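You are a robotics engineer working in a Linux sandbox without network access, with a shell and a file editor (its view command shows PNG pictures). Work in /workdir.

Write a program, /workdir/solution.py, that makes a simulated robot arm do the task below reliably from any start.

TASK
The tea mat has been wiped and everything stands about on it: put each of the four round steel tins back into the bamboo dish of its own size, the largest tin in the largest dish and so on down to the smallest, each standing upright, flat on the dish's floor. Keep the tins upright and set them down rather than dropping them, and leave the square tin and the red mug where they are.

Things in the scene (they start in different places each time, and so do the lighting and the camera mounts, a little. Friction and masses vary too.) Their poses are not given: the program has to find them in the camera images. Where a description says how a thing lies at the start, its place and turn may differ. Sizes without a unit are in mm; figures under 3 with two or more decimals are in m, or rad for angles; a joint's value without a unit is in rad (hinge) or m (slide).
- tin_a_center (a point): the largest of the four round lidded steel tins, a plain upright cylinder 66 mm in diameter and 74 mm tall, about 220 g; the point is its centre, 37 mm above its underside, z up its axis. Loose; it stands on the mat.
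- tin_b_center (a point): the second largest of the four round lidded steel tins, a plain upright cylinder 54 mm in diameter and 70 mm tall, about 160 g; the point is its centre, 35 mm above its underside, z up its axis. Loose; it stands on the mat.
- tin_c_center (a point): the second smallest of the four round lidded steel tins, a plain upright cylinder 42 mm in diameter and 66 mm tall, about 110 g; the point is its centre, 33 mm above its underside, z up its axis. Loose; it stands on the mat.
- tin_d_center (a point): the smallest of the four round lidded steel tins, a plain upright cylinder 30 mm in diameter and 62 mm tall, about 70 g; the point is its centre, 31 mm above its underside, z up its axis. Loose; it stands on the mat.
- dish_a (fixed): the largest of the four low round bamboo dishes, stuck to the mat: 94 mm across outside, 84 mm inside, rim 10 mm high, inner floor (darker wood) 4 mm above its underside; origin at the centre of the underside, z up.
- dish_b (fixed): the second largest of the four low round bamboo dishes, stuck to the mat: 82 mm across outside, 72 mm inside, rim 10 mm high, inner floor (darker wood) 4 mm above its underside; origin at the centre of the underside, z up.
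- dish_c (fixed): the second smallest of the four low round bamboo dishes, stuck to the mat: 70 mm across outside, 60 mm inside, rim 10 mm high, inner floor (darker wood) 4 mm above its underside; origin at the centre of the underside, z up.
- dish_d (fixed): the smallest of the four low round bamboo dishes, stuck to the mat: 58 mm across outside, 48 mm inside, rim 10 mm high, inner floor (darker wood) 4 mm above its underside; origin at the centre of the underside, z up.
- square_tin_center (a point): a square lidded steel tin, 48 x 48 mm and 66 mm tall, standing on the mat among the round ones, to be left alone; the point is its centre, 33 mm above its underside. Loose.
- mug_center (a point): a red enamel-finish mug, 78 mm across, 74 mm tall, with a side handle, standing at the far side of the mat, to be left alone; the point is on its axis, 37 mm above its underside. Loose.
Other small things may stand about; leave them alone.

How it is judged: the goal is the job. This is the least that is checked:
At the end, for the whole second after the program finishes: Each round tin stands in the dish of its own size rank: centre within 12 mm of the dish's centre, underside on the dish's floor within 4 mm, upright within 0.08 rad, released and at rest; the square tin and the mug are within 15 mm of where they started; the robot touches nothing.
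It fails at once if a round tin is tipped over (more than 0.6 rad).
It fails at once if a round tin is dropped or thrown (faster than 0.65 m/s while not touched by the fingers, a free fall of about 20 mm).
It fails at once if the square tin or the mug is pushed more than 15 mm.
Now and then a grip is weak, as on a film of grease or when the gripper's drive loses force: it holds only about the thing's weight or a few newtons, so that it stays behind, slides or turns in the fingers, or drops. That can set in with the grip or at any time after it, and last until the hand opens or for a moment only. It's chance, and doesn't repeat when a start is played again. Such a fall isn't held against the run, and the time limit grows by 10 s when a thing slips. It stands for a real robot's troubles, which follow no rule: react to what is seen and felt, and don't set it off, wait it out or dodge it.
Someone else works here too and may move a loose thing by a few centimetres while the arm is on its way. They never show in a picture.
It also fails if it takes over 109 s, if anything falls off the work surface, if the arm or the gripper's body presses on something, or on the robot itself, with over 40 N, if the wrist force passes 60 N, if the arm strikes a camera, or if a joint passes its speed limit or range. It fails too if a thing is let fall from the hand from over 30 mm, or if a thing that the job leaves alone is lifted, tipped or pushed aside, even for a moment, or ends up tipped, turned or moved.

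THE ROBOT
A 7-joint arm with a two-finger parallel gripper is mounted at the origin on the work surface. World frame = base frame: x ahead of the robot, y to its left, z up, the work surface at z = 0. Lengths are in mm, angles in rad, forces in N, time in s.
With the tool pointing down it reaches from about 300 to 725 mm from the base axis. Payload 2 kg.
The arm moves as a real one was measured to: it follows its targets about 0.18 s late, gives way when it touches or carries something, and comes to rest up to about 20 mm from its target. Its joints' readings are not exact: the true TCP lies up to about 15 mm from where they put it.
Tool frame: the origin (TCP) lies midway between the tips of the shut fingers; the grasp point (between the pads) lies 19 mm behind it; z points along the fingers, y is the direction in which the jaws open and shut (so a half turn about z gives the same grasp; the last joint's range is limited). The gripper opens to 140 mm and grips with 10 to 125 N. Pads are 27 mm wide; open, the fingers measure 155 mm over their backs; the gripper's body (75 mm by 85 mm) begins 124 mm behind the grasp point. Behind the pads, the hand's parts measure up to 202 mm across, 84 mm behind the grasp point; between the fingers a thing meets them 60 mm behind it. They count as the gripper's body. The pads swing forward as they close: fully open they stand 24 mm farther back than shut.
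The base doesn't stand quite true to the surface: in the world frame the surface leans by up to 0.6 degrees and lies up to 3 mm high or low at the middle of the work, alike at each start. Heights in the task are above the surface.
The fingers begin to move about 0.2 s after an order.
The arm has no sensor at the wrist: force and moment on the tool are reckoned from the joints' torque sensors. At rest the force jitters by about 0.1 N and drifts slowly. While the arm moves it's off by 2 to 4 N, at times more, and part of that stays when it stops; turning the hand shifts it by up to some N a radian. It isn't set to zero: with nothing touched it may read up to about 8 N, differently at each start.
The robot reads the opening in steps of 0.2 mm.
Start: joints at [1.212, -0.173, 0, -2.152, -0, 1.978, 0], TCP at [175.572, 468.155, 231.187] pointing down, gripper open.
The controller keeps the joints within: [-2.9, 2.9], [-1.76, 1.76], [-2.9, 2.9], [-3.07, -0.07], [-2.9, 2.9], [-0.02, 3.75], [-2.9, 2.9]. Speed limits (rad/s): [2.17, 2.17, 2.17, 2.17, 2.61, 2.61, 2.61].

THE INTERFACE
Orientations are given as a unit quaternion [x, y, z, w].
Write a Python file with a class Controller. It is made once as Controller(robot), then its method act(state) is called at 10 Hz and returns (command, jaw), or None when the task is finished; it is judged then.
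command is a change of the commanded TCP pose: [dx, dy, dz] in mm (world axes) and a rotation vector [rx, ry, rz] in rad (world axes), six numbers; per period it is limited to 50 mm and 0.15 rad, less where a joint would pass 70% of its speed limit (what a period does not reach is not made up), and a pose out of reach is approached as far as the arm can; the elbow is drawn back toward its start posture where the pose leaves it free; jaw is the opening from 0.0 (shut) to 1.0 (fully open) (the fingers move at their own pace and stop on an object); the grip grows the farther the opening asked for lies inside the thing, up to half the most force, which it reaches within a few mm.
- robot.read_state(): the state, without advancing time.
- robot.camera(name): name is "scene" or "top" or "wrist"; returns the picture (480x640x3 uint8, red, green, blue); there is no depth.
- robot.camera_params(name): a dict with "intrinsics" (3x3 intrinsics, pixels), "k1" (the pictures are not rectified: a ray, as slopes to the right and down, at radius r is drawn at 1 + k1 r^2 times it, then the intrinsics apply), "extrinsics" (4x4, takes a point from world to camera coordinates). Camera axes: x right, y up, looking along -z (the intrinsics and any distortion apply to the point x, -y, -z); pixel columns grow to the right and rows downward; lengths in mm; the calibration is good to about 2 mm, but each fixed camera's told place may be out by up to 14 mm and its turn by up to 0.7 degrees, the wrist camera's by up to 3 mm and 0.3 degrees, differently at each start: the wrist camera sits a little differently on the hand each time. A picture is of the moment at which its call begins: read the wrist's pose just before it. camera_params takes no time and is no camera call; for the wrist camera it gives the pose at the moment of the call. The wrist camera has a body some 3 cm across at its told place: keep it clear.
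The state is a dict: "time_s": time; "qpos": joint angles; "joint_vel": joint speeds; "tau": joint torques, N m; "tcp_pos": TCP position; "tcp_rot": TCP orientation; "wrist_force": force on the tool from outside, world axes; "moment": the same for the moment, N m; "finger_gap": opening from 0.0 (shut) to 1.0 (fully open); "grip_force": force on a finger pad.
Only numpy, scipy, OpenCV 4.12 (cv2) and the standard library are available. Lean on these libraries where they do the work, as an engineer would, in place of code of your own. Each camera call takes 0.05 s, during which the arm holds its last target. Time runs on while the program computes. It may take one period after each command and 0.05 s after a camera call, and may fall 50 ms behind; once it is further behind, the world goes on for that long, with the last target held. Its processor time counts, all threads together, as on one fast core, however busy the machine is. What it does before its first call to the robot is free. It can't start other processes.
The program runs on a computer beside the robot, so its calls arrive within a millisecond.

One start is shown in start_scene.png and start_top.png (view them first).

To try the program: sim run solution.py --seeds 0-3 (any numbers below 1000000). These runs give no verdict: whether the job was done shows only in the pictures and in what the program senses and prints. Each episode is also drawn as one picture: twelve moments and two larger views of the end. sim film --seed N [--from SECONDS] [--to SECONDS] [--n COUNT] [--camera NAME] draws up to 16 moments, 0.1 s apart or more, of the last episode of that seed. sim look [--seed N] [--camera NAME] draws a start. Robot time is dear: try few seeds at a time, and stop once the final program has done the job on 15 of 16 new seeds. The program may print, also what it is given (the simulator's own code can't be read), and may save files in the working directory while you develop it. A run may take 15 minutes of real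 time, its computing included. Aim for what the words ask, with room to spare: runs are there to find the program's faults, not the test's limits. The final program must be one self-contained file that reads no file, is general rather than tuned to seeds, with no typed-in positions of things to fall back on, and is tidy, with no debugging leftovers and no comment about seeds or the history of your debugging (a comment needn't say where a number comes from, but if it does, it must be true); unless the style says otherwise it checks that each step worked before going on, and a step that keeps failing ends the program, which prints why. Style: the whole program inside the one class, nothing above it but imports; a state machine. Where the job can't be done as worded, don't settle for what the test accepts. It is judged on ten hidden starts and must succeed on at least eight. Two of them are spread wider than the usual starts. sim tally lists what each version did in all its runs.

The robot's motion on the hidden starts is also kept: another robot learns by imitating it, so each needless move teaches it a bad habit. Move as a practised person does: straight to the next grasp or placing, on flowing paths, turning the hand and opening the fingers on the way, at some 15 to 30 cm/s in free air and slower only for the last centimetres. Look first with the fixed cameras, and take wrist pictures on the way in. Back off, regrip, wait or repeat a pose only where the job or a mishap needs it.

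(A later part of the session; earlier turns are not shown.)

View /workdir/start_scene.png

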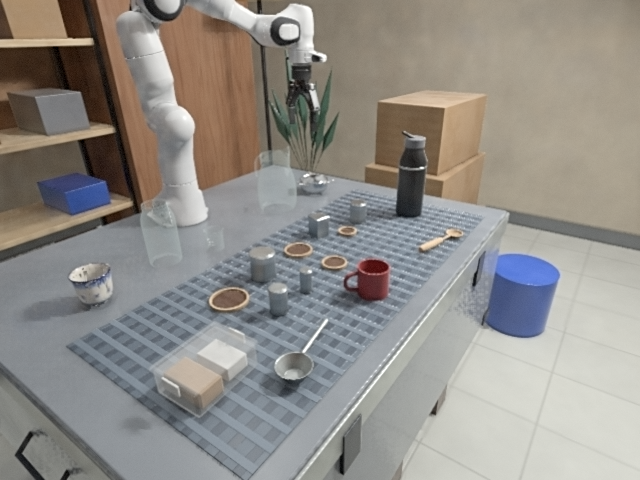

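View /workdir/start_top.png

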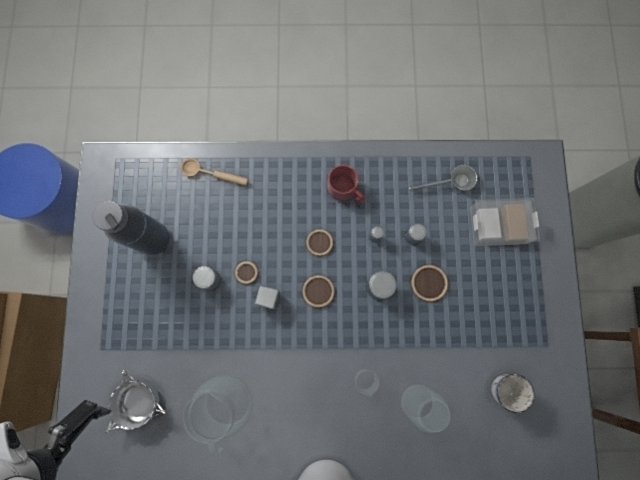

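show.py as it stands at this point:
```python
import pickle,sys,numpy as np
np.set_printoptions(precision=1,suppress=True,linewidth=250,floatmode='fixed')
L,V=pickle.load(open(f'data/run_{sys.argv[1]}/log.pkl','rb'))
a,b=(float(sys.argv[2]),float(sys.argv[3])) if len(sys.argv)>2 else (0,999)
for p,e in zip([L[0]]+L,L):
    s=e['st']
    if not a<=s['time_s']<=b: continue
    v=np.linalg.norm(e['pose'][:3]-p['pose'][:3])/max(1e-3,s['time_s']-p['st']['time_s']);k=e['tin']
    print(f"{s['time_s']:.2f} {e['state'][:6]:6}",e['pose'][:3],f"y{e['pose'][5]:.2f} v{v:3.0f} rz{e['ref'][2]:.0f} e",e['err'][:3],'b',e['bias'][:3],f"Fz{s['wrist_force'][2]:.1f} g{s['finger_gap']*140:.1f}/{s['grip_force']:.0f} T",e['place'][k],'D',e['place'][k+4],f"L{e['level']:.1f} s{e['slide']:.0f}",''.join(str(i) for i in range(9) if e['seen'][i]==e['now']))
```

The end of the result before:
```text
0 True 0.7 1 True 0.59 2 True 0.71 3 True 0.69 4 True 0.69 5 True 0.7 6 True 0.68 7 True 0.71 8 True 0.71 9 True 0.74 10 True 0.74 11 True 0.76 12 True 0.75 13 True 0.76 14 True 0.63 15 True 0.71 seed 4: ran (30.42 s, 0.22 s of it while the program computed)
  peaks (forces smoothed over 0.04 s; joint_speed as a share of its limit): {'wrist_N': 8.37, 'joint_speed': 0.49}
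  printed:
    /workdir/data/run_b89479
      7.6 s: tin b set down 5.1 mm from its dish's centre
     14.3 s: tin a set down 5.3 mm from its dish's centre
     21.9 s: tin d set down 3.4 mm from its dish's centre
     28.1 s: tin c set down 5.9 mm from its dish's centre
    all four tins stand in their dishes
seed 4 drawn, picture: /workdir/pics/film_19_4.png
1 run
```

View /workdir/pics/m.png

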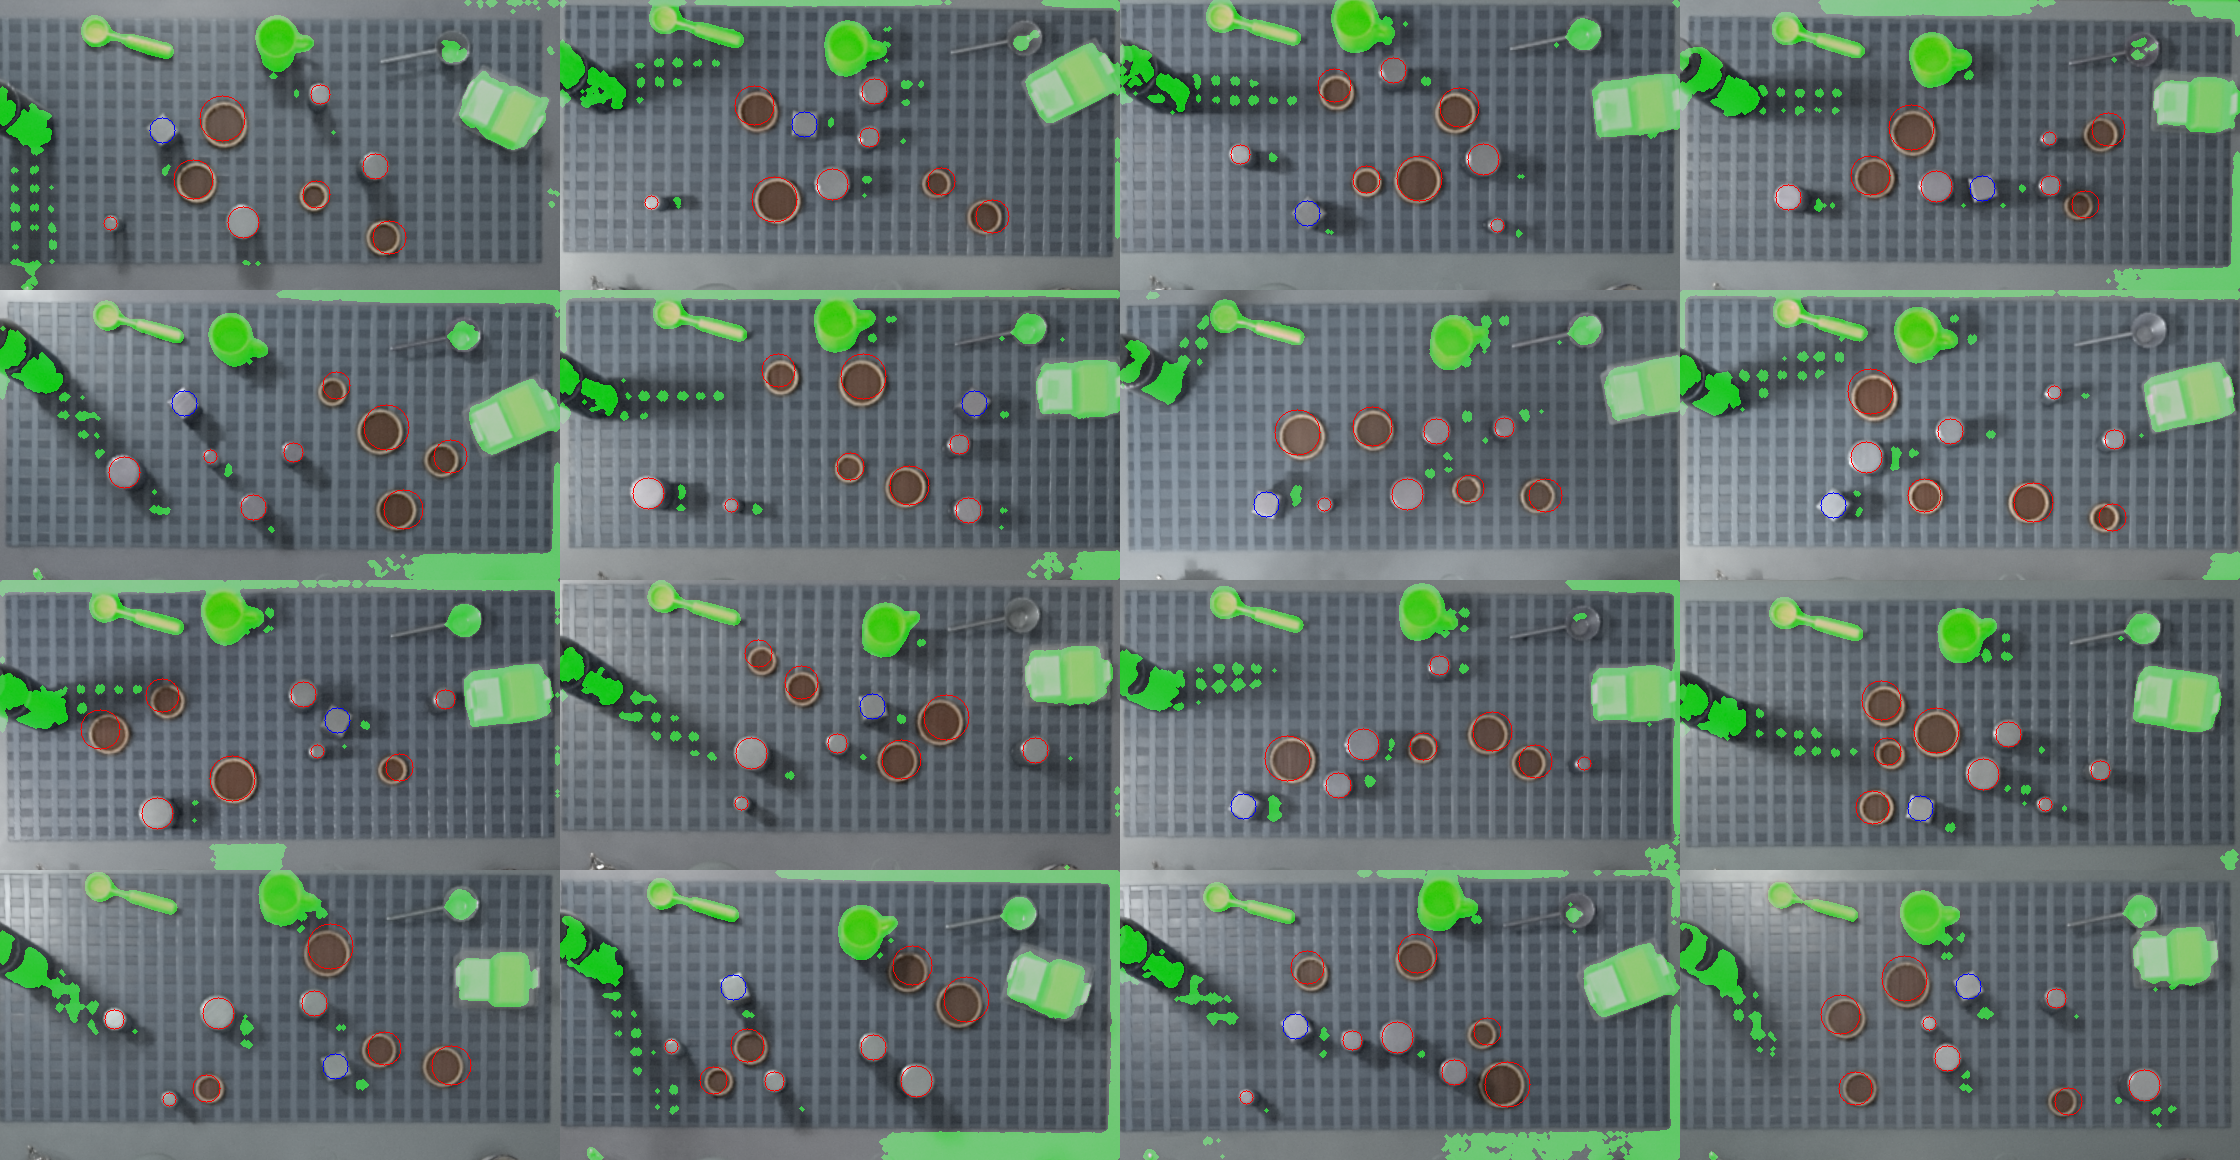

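```bash
cd /workdir; python3 show.py b89479 0 15.5
```

View /workdir/pics/film_19_4.png

```text
0.00 survey [175.3 467.5 229.2] y1.21 v  0 rz229 e [ 0.0 -0.0 -0.0] b [ 0.0 -0.0 -0.0] Fz-0.9 g140.1/0 T [464.7 342.2] D [509.6 178.5] L0.0 s0 
0.37 reach  [175.3 467.5 229.2] y1.21 v  0 rz229 e [-0.0  0.0  0.0] b [-0.0  0.0  0.0] Fz-0.9 g140.1/0 T [464.7 342.2] D [509.6 178.5] L0.0 s0 
0.47 reach  [175.3 467.5 229.2] y1.21 v  0 rz229 e [-0.0  0.0 -0.0] b [-0.0  0.0  0.0] Fz-0.9 g140.1/0 T [464.7 342.2] D [509.6 178.5] L0.0 s0 
0.57 reach  [177.6 466.6 229.2] y1.21 v 24 rz229 e [ 0.3 -0.2  0.0] b [ 0.1 -0.1  0.0] Fz-1.4 g140.1/0 T [464.7 342.2] D [509.6 178.5] L0.0 s0 
0.67 reach  [186.4 463.1 229.2] y1.20 v 94 rz229 e [ 1.2 -1.0  0.0] b [ 0.5 -0.4  0.0] Fz-1.0 g140.1/0 T [464.7 342.2] D [509.6 178.5] L0.0 s0 
0.77 reach  [202.3 456.4 229.1] y1.20 v173 rz229 e [-0.7 -0.3  0.1] b [ 0.0 -0.4  0.0] Fz-1.7 g140.1/0 T [464.7 342.2] D [509.6 178.5] L0.0 s0 
0.87 reach  [224.3 446.0 229.0] y1.20 v244 rz229 e [-3.2  1.7  0.2] b [-1.2  0.4  0.1] Fz-2.3 g140.1/0 T [464.7 342.2] D [509.6 178.5] L0.0 s0 
0.97 reach  [249.0 432.6 228.5] y1.20 v281 rz229 e [-4.9  5.1  0.7] b [-2.5  2.1  0.3] Fz-0.3 g140.1/0 T [464.7 342.2] D [509.6 178.5] L0.0 s0 
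1.07 reach  [273.0 418.8 227.9] y1.20 v277 rz228 e [-4.6  8.4  1.3] b [-3.4  4.5  0.7] Fz-0.5 g140.1/0 T [464.7 342.2] D [509.6 178.5] L0.0 s0 
1.17 reach  [295.8 407.3 227.9] y1.20 v255 rz225 e [-2.7  9.2  1.3] b [-3.5  6.5  0.9] Fz-0.3 g140.1/0 T [464.7 342.2] D [509.6 178.5] L0.0 s0 
1.27 reach  [317.8 398.0 228.2] y1.20 v238 rz214 e [0.1 7.7 0.8] b [-3.0  7.8  1.0] Fz-0.8 g140.1/0 T [479.8 335.4] D [509.6 178.5] L4.2 s0 1
1.42 reach  [349.4 385.8 226.8] y1.20 v226 rz202 e [4.1 4.5 0.0] b [-0.9  8.7  0.9] Fz1.0 g140.1/0 T [479.8 335.4] D [509.6 178.5] L4.2 s0 
1.52 reach  [372.3 377.8 223.1] y1.16 v246 rz180 e [2.1 3.5 0.3] b [-1.1  9.1  0.9] Fz-0.1 g140.1/0 T [483.3 335.5] D [525.2 169.5] L2.2 s0 15
1.67 reach  [414.2 359.7 210.2] y1.09 v316 rz163 e [1.0 3.7 0.4] b [-1.1 10.4  1.1] Fz-0.9 g140.1/0 T [483.3 335.5] D [525.2 169.5] L2.2 s0 
1.77 reach  [435.4 350.9 197.7] y1.08 v262 rz136 e [-1.4  4.6  3.0] b [-1.8 11.5  2.0] Fz1.0 g140.1/0 T [481.6 337.0] D [520.6 173.9] L5.6 s0 15
1.92 reach  [457.5 343.3 172.4] y1.07 v229 rz117 e [1.2 2.5 4.3] b [-0.8 11.9  3.5] Fz-0.4 g140.1/0 T [481.6 337.0] D [520.6 173.9] L5.6 s0 
2.02 reach  [465.7 342.2 155.4] y1.07 v189 rz89 e [2.3 0.1 6.6] b [-0.1 11.3  4.9] Fz0.2 g140.1/0 T [479.9 338.4] D [521.0 175.2] L6.8 s0 15
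2.17 reach  [474.7 342.4 129.2] y1.07 v185 rz74 e [ 2.0 -3.4  3.4] b [0.4 9.6 5.4] Fz0.4 g140.1/0 T [479.9 338.4] D [521.0 175.2] L6.8 s0 
2.27 reach  [478.6 343.1 112.8] y1.07 v169 rz52 e [ 0.6 -4.9  3.2] b [0.2 8.5 5.8] Fz-0.0 g140.1/0 T [479.0 339.8] D [523.2 173.3] L2.7 s0 15
2.42 reach  [479.7 342.5  86.3] y1.07 v177 rz41 e [ 0.2 -4.2  0.9] b [0.2 7.4 5.8] Fz0.1 g140.1/0 T [479.0 339.8] D [523.2 173.3] L2.7 s0 
2.52 reach  [479.6 342.1  71.9] y1.07 v144 rz28 e [ 0.1 -3.4  1.2] b [0.3 6.9 6.0] Fz-0.1 g140.1/0 T [478.3 340.9] D [522.8 174.6] L0.9 s0 15
2.67 reach  [478.4 341.2  52.3] y1.07 v131 rz23 e [ 0.8 -1.8 -0.9] b [0.7 6.7 5.5] Fz0.0 g140.1/0 T [478.3 340.9] D [522.8 174.6] L0.9 s0 
2.77 reach  [478.1 341.0  42.8] y1.07 v 95 rz22 e [ 0.8 -1.1 -1.4] b [0.8 6.6 5.2] Fz0.3 g140.1/0 T [478.4 342.1] D [522.1 174.9] L-0.4 s0 15
2.92 reach  [477.7 341.1  31.4] y1.07 v 76 rz22 e [ 0.7 -0.5 -3.2] b [1.0 6.5 4.0] Fz-0.4 g140.1/0 T [478.4 342.1] D [522.1 174.9] L-0.4 s0 
3.02 reach  [477.9 341.2  27.6] y1.07 v 38 rz21 e [ 0.5 -0.1 -3.7] b [1.0 6.5 3.3] Fz0.2 g140.1/0 T [478.2 342.5] D [522.2 174.9] L-0.7 s0 15
3.17 grip   [478.1 342.1  26.1] y1.06 v 12 rz21 e [ 0.2 -0.3 -4.2] b [1.0 6.5 3.3] Fz0.4 g140.1/0 T [478.2 342.5] D [522.2 174.9] L-0.7 s0 
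3.27 grip   [478.3 342.7  26.1] y1.06 v  6 rz21 e [ 0.0 -0.5 -4.5] b [1.0 6.5 3.3] Fz0.4 g140.1/0 T [478.2 342.5] D [522.2 174.9] L-0.7 s0 
3.37 grip   [478.2 343.2  26.0] y1.06 v  6 rz21 e [-0.0 -0.9 -4.6] b [1.0 6.5 3.3] Fz0.5 g117.6/0 T [478.2 342.5] D [522.2 174.9] L-0.7 s0 
3.47 grip   [478.0 343.7  25.9] y1.06 v  5 rz21 e [ 0.2 -1.3 -4.5] b [1.0 6.5 3.3] Fz0.3 g92.8/0 T [478.2 342.5] D [522.2 174.9] L-0.7 s0 
3.57 grip   [477.7 344.1  25.7] y1.06 v  5 rz21 e [ 0.4 -1.6 -4.4] b [1.0 6.5 3.3] Fz0.4 g67.7/0 T [478.2 342.5] D [522.2 174.9] L-0.7 s0 
3.67 grip   [478.8 345.4  27.5] y1.06 v 24 rz21 e [-0.6 -2.9 -6.2] b [1.0 6.5 8.3] Fz0.0 g52.4/63 T [478.2 342.5] D [522.2 174.9] L-0.7 s0 
3.77 carry  [478.0 345.3  26.7] y1.06 v 11 rz36 e [ 0.1 -2.9 -5.3] b [1.1 5.4 4.9] Fz-2.0 g52.4/63 T [476.7 342.8] D [522.3 174.9] L-0.7 s0 5
3.92 carry  [477.9 345.5  26.4] y1.06 v  2 rz52 e [ 0.3 -3.0 -5.1] b [1.2 4.4 2.9] Fz0.1 g52.4/63 T [476.5 343.0] D [522.3 174.9] L-0.7 s0 
4.02 carry  [478.2 345.6  27.1] y1.06 v  7 rz81 e [-0.0 -3.2 -3.0] b [1.1 3.9 3.1] Fz-3.0 g52.4/63 T [476.8 343.1] D [522.6 174.9] L-0.7 s0 5
4.17 carry  [480.7 347.8  35.2] y1.06 v 59 rz100 e [-2.5 -5.4  5.5] b [-0.2  1.7  6.3] Fz-3.8 g52.4/63 T [479.3 345.3] D [522.6 174.9] L-0.7 s0 
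4.27 carry  [480.8 348.5  47.7] y1.06 v125 rz123 e [-2.7 -6.1  6.4] b [-0.7  0.5  7.4] Fz-5.6 g52.4/63 T [479.4 346.0] D [522.8 174.5] L-0.7 s0 5
4.42 carry  [481.6 348.1  80.4] y1.07 v218 rz130 e [-3.2 -6.7  3.8] b [-1.8 -1.7  7.9] Fz-2.9 g52.4/63 T [480.3 345.6] D [522.8 174.5] L-0.7 s0 
4.52 carry  [483.4 341.7 102.1] y1.11 v228 rz133 e [-3.7 -5.0 -2.0] b [-2.5 -2.2  6.5] Fz-3.3 g52.4/63 T [482.1 339.1] D [526.1 172.0] L-0.7 s0 5
4.67 carry  [491.8 316.1 128.2] y1.18 v250 rz132 e [-5.4 -3.6 -6.1] b [-4.6 -3.1  4.2] Fz-1.6 g52.4/63 T [490.7 313.5] D [526.1 172.0] L-0.7 s0 
4.77 carry  [500.4 292.4 135.9] y1.19 v264 rz123 e [-8.5  1.4 -6.7] b [-6.8 -1.9  3.0] Fz-1.0 g52.4/63 T [499.3 289.8] D [523.3 172.2] L4.6 s0 45
4.92 carry  [511.3 246.2 133.7] y1.19 v317 rz110 e [-7.2  6.9 -1.5] b [-8.8  1.4  3.5] Fz-2.0 g52.4/63 T [510.2 243.6] D [523.3 172.2] L4.6 s0 
5.02 carry  [513.0 219.7 127.7] y1.19 v273 rz84 e [-2.9 11.7  2.9] b [-8.3  4.4  4.8] Fz-2.6 g52.4/63 T [511.9 217.0] D [524.2 171.1] L5.9 s0 45
5.17 carry  [513.8 189.1 113.9] y1.20 v223 rz71 e [4.7 8.3 4.9] b [-5.3  6.2  6.4] Fz-3.4 g52.4/63 T [512.7 186.5] D [524.2 171.1] L5.9 s0 
5.27 carry  [513.8 180.0 103.6] y1.20 v138 rz58 e [8.0 4.5 4.4] b [-3.3  6.0  7.0] Fz0.4 g52.4/63 T [512.8 177.3] D [524.1 171.5] L8.7 s0 45
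5.42 carry  [513.6 176.2  83.3] y1.21 v138 rz57 e [11.0 -0.8 -0.1] b [0.6 4.9 6.1] Fz-2.0 g52.4/63 T [512.6 173.6] D [524.1 171.5] L8.7 s0 
5.52 carry  [514.3 176.5  71.8] y1.21 v115 rz57 e [10.8 -2.5 -0.2] b [2.4 4.2 6.1] Fz-1.7 g52.4/63 T [513.3 173.8] D [523.5 172.6] L8.7 s0 45
5.67 carry  [516.5 176.9  60.0] y1.21 v 80 rz57 e [ 8.6 -2.8 -0.1] b [4.7 3.4 6.2] Fz-3.1 g52.4/63 T [515.5 174.2] D [523.5 172.6] L8.7 s0 
5.77 carry  [517.2 176.4  57.0] y1.21 v 31 rz57 e [ 7.7 -2.0  0.1] b [5.9 3.2 6.3] Fz-2.9 g52.4/63 T [516.2 173.7] D [523.4 173.0] L8.7 s0 45
5.92 carry  [519.1 175.4  57.4] y1.21 v 15 rz57 e [ 5.5 -0.4 -0.8] b [7.3 3.4 5.8] Fz-2.7 g52.4/63 T [518.1 172.7] D [523.4 173.0] L8.7 s0 
6.02 carry  [520.7 174.8  58.3] y1.21 v 19 rz57 e [ 3.8  0.5 -1.7] b [7.7 3.7 5.4] Fz-3.2 g52.4/63 T [519.7 172.1] D [523.4 172.9] L8.7 s0 45
6.17 carry  [522.2 174.7  59.2] y1.21 v 12 rz51 e [ 2.1  0.9 -2.6] b [8.1 4.0 4.5] Fz-3.8 g52.4/63 T [521.2 172.0] D [523.4 172.9] L8.7 s0 
6.27 carry  [522.7 174.8  59.3] y1.21 v  5 rz47 e [ 1.7  0.8 -2.7] b [8.4 4.1 4.1] Fz-3.3 g52.4/63 T [521.7 172.2] D [523.5 172.9] L8.7 s0 45
6.42 set_do [523.8 175.4  57.2] y1.21 v 17 rz44 e [ 0.6  0.2 -3.0] b [8.4 4.1 4.1] Fz-1.8 g52.4/63 T [521.7 172.2] D [523.5 172.9] L8.7 s0 
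6.52 set_do [524.4 175.5  53.8] y1.21 v 34 rz41 e [-0.0  0.1 -2.2] b [8.3 4.1 4.1] Fz-1.4 g52.4/63 T [521.7 172.2] D [523.5 172.9] L8.7 s0 
6.62 set_do [524.9 175.4  49.6] y1.21 v 42 rz38 e [-0.4  0.1 -1.8] b [8.1 4.1 4.1] Fz-0.9 g52.4/63 T [521.7 172.2] D [523.5 172.9] L8.7 s0 
6.72 set_do [525.2 175.3  45.6] y1.21 v 40 rz35 e [-0.7  0.3 -0.8] b [7.9 4.2 4.1] Fz-1.7 g52.4/63 T [521.7 172.2] D [523.5 172.9] L8.7 s0 
6.82 set_do [525.6 175.2  42.2] y1.21 v 34 rz32 e [-1.0  0.3 -0.6] b [7.6 4.3 4.1] Fz-1.3 g52.4/63 T [521.7 172.2] D [523.5 172.9] L8.7 s0 
6.92 set_do [525.9 175.3  39.3] y1.21 v 29 rz29 e [-1.4  0.3 -0.7] b [7.3 4.3 4.1] Fz-1.2 g52.4/63 T [521.7 172.2] D [523.5 172.9] L8.7 s0 
7.02 set_do [526.3 175.4  36.6] y1.21 v 27 rz26 e [-1.8  0.1 -1.0] b [6.8 4.3 4.1] Fz-1.2 g52.4/63 T [521.7 172.2] D [523.5 172.9] L8.7 s0 
7.12 set_do [526.7 175.6  34.0] y1.21 v 27 rz23 e [-2.2 -0.1 -1.4] b [6.3 4.3 4.1] Fz-1.2 g52.4/63 T [521.7 172.2] D [523.5 172.9] L8.7 s0 
7.22 set_do [527.0 175.8  31.3] y1.21 v 28 rz31 e [-2.5 -0.3 -1.6] b [5.7 4.2 0.0] Fz-1.2 g52.4/63 T [526.0 173.2] D [523.5 172.9] L8.7 s0 
7.32 releas [527.6 176.4  30.0] y1.21 v 15 rz31 e [-3.1 -0.9 -3.4] b [5.7 4.2 0.0] Fz3.0 g52.4/63 T [526.0 173.2] D [523.5 172.9] L8.7 s0 
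7.42 releas [527.6 176.5  30.0] y1.21 v  0 rz31 e [-3.1 -0.9 -4.2] b [5.7 4.2 0.0] Fz2.9 g52.4/63 T [526.0 173.2] D [523.5 172.9] L8.7 s0 
7.52 releas [527.6 176.5  29.9] y1.21 v  1 rz31 e [-3.1 -0.9 -0.8] b [5.7 4.2 0.0] Fz0.1 g74.6/0 T [499.1  41.2] D [617.0  92.6] L5.7 s0 145
7.67 reach  [527.6 176.7  29.8] y1.21 v  1 rz38 e [-3.1 -1.1  1.2] b [4.1 3.6 0.6] Fz-0.4 g84.0/0 T [499.1  41.2] D [617.0  92.6] L5.7 s0 
7.77 reach  [527.6 176.8  29.8] y1.21 v  1 rz51 e [-3.1 -1.2  1.4] b [3.5 3.3 0.9] Fz-0.5 g84.0/0 T [499.1  41.2] D [617.0  92.6] L5.7 s0 
7.87 reach  [527.7 177.0  30.1] y1.21 v  4 rz70 e [-3.2 -1.5  2.4] b [3.0 3.0 1.4] Fz-1.3 g84.0/0 T [499.1  41.2] D [617.0  92.6] L5.7 s0 
7.97 reach  [529.4 177.8  33.7] y1.21 v 41 rz89 e [-4.9 -2.3  4.6] b [1.7 2.4 2.6] Fz-2.9 g84.0/0 T [499.1  41.2] D [617.0  92.6] L5.7 s0 
8.07 reach  [531.3 179.1  43.6] y1.21 v102 rz116 e [-6.8 -3.5  6.1] b [-0.1  1.4  4.0] Fz-4.0 g84.0/0 T [500.1  40.9] D [618.4  92.2] L4.4 s0 145
8.22 reach  [531.5 180.5  70.3] y1.21 v179 rz128 e [-7.0 -5.0  4.4] b [-2.4 -0.5  5.0] Fz-2.6 g84.0/0 T [500.1  40.9] D [618.4  92.2] L4.4 s0 
8.32 reach  [529.7 178.6  90.4] y1.21 v203 rz133 e [-5.6 -5.2 -0.5] b [-3.0 -1.4  4.1] Fz-2.0 g84.0/0 T [500.3  39.2] D [618.5  90.2] L5.6 s0 145
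8.47 reach  [526.3 162.8 120.6] y1.21 v228 rz131 e [-5.2 -5.5 -4.1] b [-4.6 -3.2  2.3] Fz-0.6 g93.7/0 T [500.3  39.2] D [618.5  90.2] L5.6 s0 
8.57 reach  [525.1 141.9 132.5] y1.21 v241 rz119 e [-6.8 -0.7 -6.4] b [-6.3 -2.3  0.9] Fz-0.5 g95.9/0 T [499.6  38.8] D [618.2  87.9] L5.2 s0 0145
8.72 reach  [517.8  95.4 134.1] y1.20 v314 rz106 e [-6.5  6.0 -3.2] b [-8.3  1.0  0.6] Fz-0.3 g95.9/0 T [499.6  38.8] D [618.2  87.9] L5.2 s0 
8.82 reach  [508.2  69.2 128.0] y1.20 v286 rz96 e [-0.7 11.1  0.8] b [-7.1  3.9  1.5] Fz-0.2 g95.9/0 T [500.4  38.4] D [618.2  86.3] L5.4 s0 045
8.97 reach  [495.6  44.1 111.6] y1.20 v216 rz96 e [6.3 7.2 3.8] b [-3.7  5.2  3.0] Fz-1.1 g95.9/0 T [500.4  38.4] D [618.2  86.3] L5.4 s0 
9.07 reach  [490.8  41.1 102.9] y1.20 v103 rz96 e [9.6 1.3 4.1] b [-1.4  4.0  3.6] Fz-0.9 g95.9/0 T [501.2  39.3] D [619.4  87.9] L2.8 s0 0458
9.22 reach  [489.8  43.4  97.8] y1.21 v 38 rz96 e [10.5 -4.6 -0.0] b [1.9 1.5 2.9] Fz0.7 g95.9/0 T [501.2  39.3] D [619.4  87.9] L2.8 s0 
9.32 reach  [491.1  45.0  98.0] y1.21 v 21 rz96 e [ 9.5 -6.4 -2.1] b [3.3 0.2 2.2] Fz0.0 g95.9/0 T [501.0  39.4] D [620.3  89.4] L1.9 s0 0458
9.47 reach  [493.1  45.4  98.4] y1.21 v 14 rz96 e [ 7.9 -6.3 -2.7] b [ 5.6 -1.6  1.4] Fz0.2 g95.9/0 T [501.0  39.4] D [620.3  89.4] L1.9 s0 
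9.57 reach  [494.0  45.0  98.3] y1.21 v 10 rz96 e [ 7.1 -5.7 -2.6] b [ 6.7 -2.5  1.0] Fz0.3 g95.9/0 T [501.1  39.6] D [620.6  89.9] L1.2 s0 0458
9.72 reach  [495.9  43.0  97.6] y1.21 v 19 rz96 e [ 5.1 -3.6 -1.9] b [ 8.0 -3.3  0.6] Fz-0.1 g95.9/0 T [501.1  39.6] D [620.6  89.9] L1.2 s0 
9.82 reach  [497.2  41.7  97.0] y1.21 v 19 rz80 e [ 3.8 -2.3 -1.3] b [ 8.4 -3.4  0.5] Fz-0.4 g95.9/0 T [501.2  39.8] D [621.0  90.4] L0.7 s0 0458
9.97 reach  [499.0  40.5  96.2] y1.21 v 16 rz64 e [ 2.1 -0.9 -0.5] b [ 8.8 -3.5  0.4] Fz0.3 g95.9/0 T [501.2  39.8] D [621.0  90.4] L0.7 s0 
10.07 reach  [501.4  40.1  93.1] y1.21 v 39 rz44 e [-0.2 -0.5 -0.4] b [ 8.3 -3.6  0.3] Fz1.0 g95.9/0 T [501.2  40.0] D [621.6  90.8] L0.3 s0 048
10.22 reach  [504.8  39.3  77.6] y1.21 v106 rz34 e [-3.6  0.4 -2.0] b [ 6.5 -3.3 -0.5] Fz1.0 g95.9/0 T [501.2  40.0] D [621.6  90.8] L0.3 s0 
10.32 reach  [505.6  38.6  63.2] y1.21 v145 rz22 e [-4.4  1.2  0.4] b [ 5.6 -2.9 -0.1] Fz0.9 g95.9/0 T [501.5  41.4] D [620.2  90.3] L-0.3 s0 048
10.47 reach  [503.7  37.6  40.1] y1.22 v154 rz22 e [-2.4  2.3  2.9] b [ 5.4 -1.9  1.2] Fz0.9 g95.9/0 T [501.5  41.4] D [620.2  90.3] L-0.3 s0 
10.57 reach  [502.7  37.5  29.5] y1.22 v107 rz22 e [-1.4  2.7  4.4] b [ 5.4 -1.4  2.2] Fz-0.0 g95.9/0 T [501.5  42.2] D [620.2  90.3] L-0.0 s0 08
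10.72 reach  [502.0  38.4  21.6] y1.22 v 53 rz22 e [-0.6  2.7  2.7] b [ 5.2 -0.6  2.6] Fz-0.9 g95.9/0 T [501.5  42.2] D [620.2  90.3] L-0.0 s0 
10.82 grip   [502.2  39.1  21.2] y1.22 v  8 rz22 e [-0.7  2.4  0.9] b [ 5.2 -0.6  2.6] Fz-0.2 g95.9/0 T [501.5  42.2] D [620.2  90.3] L-0.0 s0 
10.92 grip   [502.6  39.7  21.3] y1.22 v  7 rz22 e [-1.1  2.3  0.6] b [ 5.2 -0.6  2.6] Fz-0.3 g95.9/0 T [501.5  42.2] D [620.2  90.3] L-0.0 s0 
11.02 grip   [502.8  40.1  21.3] y1.22 v  4 rz22 e [-1.4  2.1  0.6] b [ 5.2 -0.6  2.6] Fz-0.6 g73.7/0 T [501.5  42.2] D [620.2  90.3] L-0.0 s0 
11.12 grip   [504.5  40.4  23.0] y1.22 v 24 rz22 e [-3.0  1.8 -1.1] b [ 5.2 -0.6  7.6] Fz-2.9 g64.7/64 T [501.5  42.2] D [620.2  90.3] L-0.0 s0 
11.22 carry  [503.4  40.3  22.2] y1.22 v 13 rz37 e [-2.0  1.9 -0.2] b [4.4 0.2 5.9] Fz-3.6 g64.7/64 T [503.7  40.9] D [620.2  90.3] L-0.0 s0 
11.37 carry  [502.9  40.3  21.9] y1.22 v  4 rz53 e [-1.5  1.9  0.0] b [4.1 0.8 5.5] Fz-2.8 g64.7/64 T [503.2  40.9] D [620.2  90.3] L-0.0 s0 
11.47 carry  [503.7  40.6  23.3] y1.22 v 16 rz81 e [-2.3  1.6  1.5] b [3.6 1.0 6.3] Fz-4.5 g64.7/64 T [504.0  41.2] D [620.2  90.3] L-0.0 s0 8
11.62 carry  [505.9  41.8  34.5] y1.22 v 76 rz101 e [-4.5  0.4  6.9] b [1.7 0.8 9.3] Fz-6.2 g64.7/64 T [506.1  42.4] D [620.2  90.3] L-0.0 s0 
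11.72 carry  [505.8  42.6  48.8] y1.22 v144 rz123 e [-4.4 -0.4  5.9] b [ 0.9  0.6 10.1] Fz-6.7 g64.7/64 T [506.1  43.2] D [620.2  90.3] L-0.0 s0 8
11.87 carry  [508.1  43.9  82.6] y1.18 v226 rz129 e [-5.2 -1.1  2.2] b [-0.8  0.2  9.9] Fz-5.0 g64.7/64 T [508.3  44.5] D [620.2  90.3] L-0.0 s0 
11.97 carry  [513.4  46.3 105.0] y1.10 v232 rz126 e [-5.4 -1.4 -4.4] b [-1.9 -0.1  8.1] Fz-4.9 g64.7/64 T [513.7  46.9] D [620.2  90.3] L-0.0 s0 8
12.12 carry  [533.7  55.9 132.4] y0.95 v236 rz118 e [ -1.0  -1.1 -11.2] b [-1.3 -0.4  3.8] Fz-3.6 g64.7/64 T [534.0  56.4] D [620.2  90.3] L-0.0 s0 
12.22 carry  [550.5  63.3 140.3] y0.85 v201 rz93 e [  0.5  -1.1 -13.7] b [-0.9 -0.6  1.2] Fz-2.2 g64.7/64 T [551.0  63.8] D [620.2  90.3] L-0.0 s0 5
12.37 carry  [582.6  75.1 133.4] y0.69 v232 rz76 e [  4.2   1.6 -10.7] b [ 1.1  0.5 -1.2] Fz-0.0 g64.7/64 T [583.1  75.6] D [620.2  90.3] L-0.0 s0 
12.47 carry  [596.3  79.9 116.5] y0.62 v224 rz53 e [ 6.0  3.1 -1.6] b [2.5 1.4 0.0] Fz-2.2 g64.7/64 T [596.9  80.3] D [620.2  90.3] L-1.6 s0 15
12.62 carry  [606.3  83.2  80.8] y0.55 v248 rz45 e [9.9 5.4 9.0] b [6.4 3.5 4.3] Fz-3.0 g64.7/64 T [606.9  83.6] D [620.2  90.3] L-1.6 s0 
12.72 carry  [609.7  83.7  60.0] y0.53 v211 rz44 e [ 9.5  6.1 15.4] b [8.0 4.7 7.8] Fz-3.2 g64.7/64 T [610.2  84.0] D [619.9  89.6] L-2.0 s0 145
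12.87 carry  [612.5  84.4  39.9] y0.52 v135 rz44 e [ 7.1  5.6 13.8] b [ 9.7  6.3 11.4] Fz-5.3 g64.7/64 T [613.1  84.7] D [619.9  89.6] L-2.0 s0 
12.97 carry  [614.5  85.2  37.1] y0.51 v 35 rz44 e [5.0 4.7 9.6] b [10.2  6.9 12.1] Fz-4.3 g64.7/64 T [615.1  85.5] D [619.6  90.3] L-1.0 s0 145
13.12 carry  [620.7  87.4  41.9] y0.51 v 54 rz38 e [-1.4  2.0  1.9] b [ 8.5  7.1 11.5] Fz-3.8 g64.7/64 T [621.3  87.7] D [619.6  90.3] L-1.0 s0 
13.22 carry  [624.0  88.9  44.6] y0.50 v 45 rz32 e [-4.8  0.5 -0.9] b [ 7.0  6.9 10.9] Fz-2.6 g64.7/64 T [624.6  89.2] D [619.3  90.1] L-1.2 s0 145
13.37 set_do [623.8  90.3  44.5] y0.50 v 10 rz29 e [-4.8 -0.5 -3.5] b [ 5.7  6.6 10.9] Fz-2.6 g64.7/64 T [624.6  89.2] D [619.3  90.1] L-1.2 s0 
13.47 set_do [623.0  90.7  42.9] y0.50 v 18 rz26 e [-4.0 -0.8 -5.1] b [ 5.2  6.5 10.9] Fz-2.3 g64.7/64 T [624.6  89.2] D [619.3  90.1] L-1.2 s0 
13.57 set_do [621.5  90.6  39.5] y0.50 v 37 rz23 e [-2.7 -0.7 -6.4] b [ 5.0  6.3 10.9] Fz-2.5 g64.7/64 T [624.6  89.2] D [619.3  90.1] L-1.2 s0 
13.67 set_do [619.9  90.4  35.5] y0.50 v 43 rz20 e [-1.1 -0.5 -5.6] b [ 5.0  6.3 10.9] Fz-2.2 g64.7/64 T [624.6  89.2] D [619.3  90.1] L-1.2 s0 
13.77 set_do [618.8  90.2  31.8] y0.49 v 38 rz17 e [-0.1 -0.4 -5.3] b [ 5.2  6.2 10.9] Fz-2.9 g64.7/64 T [624.6  89.2] D [619.3  90.1] L-1.2 s0 
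13.87 set_do [618.3  90.2  28.7] y0.49 v 32 rz14 e [ 0.4 -0.4 -5.1] b [ 5.3  6.1 10.9] Fz-3.1 g64.7/64 T [624.6  89.2] D [619.3  90.1] L-1.2 s0 
13.97 set_do [619.1  90.5  27.8] y0.49 v 12 rz28 e [-0.3 -0.7 -7.2] b [5.1 5.9 0.0] Fz4.5 g64.7/65 T [619.6  90.8] D [619.3  90.1] L-1.2 s0 
14.07 releas [619.8  90.7  27.7] y0.49 v  8 rz28 e [ -1.0  -0.8 -10.1] b [5.1 5.9 0.0] Fz1.2 g64.7/64 T [619.6  90.8] D [619.3  90.1] L-1.2 s0 
14.17 releas [620.0  90.7  27.7] y0.49 v  2 rz28 e [ -1.3  -0.9 -10.0] b [5.1 5.9 0.0] Fz0.4 g64.7/64 T [619.6  90.8] D [619.3  90.1] L-1.2 s0 
14.27 releas [620.4  90.7  27.7] y0.49 v  4 rz28 e [-1.6 -0.9 -3.7] b [5.1 5.9 0.0] Fz-0.1 g87.0/0 T [ 597.0 -185.8] D [ 466.2 -256.4] L-1.2 s0 0145
14.42 reach  [620.9  90.8  27.8] y0.49 v  3 rz34 e [-2.1 -1.0 -0.3] b [ 4.0  5.4 -0.0] Fz-0.4 g95.9/0 T [ 597.0 -185.8] D [ 466.2 -256.4] L-1.2 s0 
14.52 reach  [620.9  90.9  27.8] y0.49 v  1 rz47 e [-2.1 -1.0 -0.0] b [ 3.6  5.2 -0.0] Fz-0.3 g95.9/0 T [ 597.0 -185.8] D [ 466.2 -256.4] L-1.2 s0 
14.62 reach  [620.9  90.8  27.9] y0.49 v  1 rz66 e [-2.2 -1.0  1.1] b [3.2 5.1 0.4] Fz-0.7 g95.9/0 T [ 597.0 -185.8] D [ 466.2 -256.4] L-1.2 s0 
14.72 reach  [622.2  90.8  30.5] y0.49 v 29 rz86 e [-3.5 -1.0  4.3] b [2.3 4.9 1.7] Fz-2.6 g95.9/0 T [ 597.0 -185.8] D [ 466.2 -256.4] L-1.2 s0 
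14.82 reach  [625.3  91.1  39.6] y0.49 v 97 rz105 e [-6.6 -1.3  6.6] b [0.3 4.5 3.3] Fz-2.8 g95.9/0 T [ 597.0 -185.8] D [ 466.2 -256.4] L-1.2 s0 
14.92 reach  [626.5  91.2  56.4] y0.49 v168 rz117 e [-7.8 -1.5  6.3] b [-1.6  4.2  4.5] Fz-2.7 g95.9/0 T [ 597.0 -185.8] D [ 466.2 -256.4] L-1.2 s0 
15.02 reach  [626.3  89.5  78.4] y0.48 v221 rz123 e [-7.7 -1.5  2.8] b [-3.2  3.9  4.4] Fz-2.4 g95.9/0 T [ 597.0 -185.8] D [ 466.2 -256.4] L-1.2 s0 
15.12 reach  [624.7  81.7 100.6] y0.47 v236 rz126 e [-6.8 -1.8 -1.6] b [-4.3  3.5  3.4] Fz-0.9 g95.9/0 T [ 597.0 -185.8] D [ 466.2 -256.4] L-1.2 s0 
15.22 reach  [622.8  64.5 118.0] y0.47 v245 rz126 e [-6.1 -0.8 -5.7] b [-5.5  3.5  1.7] Fz-0.8 g73.7/0 T [ 597.0 -185.8] D [ 466.2 -256.4] L-1.2 s0 
15.32 reach  [621.3  38.3 127.6] y0.47 v279 rz126 e [-6.4  3.3 -7.1] b [-6.9  5.0  0.1] Fz0.5 g60.0/0 T [ 597.8 -189.3] D [ 467.0 -259.9] L-2.9 s0 145
15.47 reach  [616.7  -6.3 127.8] y0.46 v299 rz126 e [-4.7 10.0 -2.7] b [-8.2  9.5  0.1] Fz-0.3 g60.0/0 T [ 597.8 -189.3] D [ 467.0 -259.9] L-2.9 s0
```

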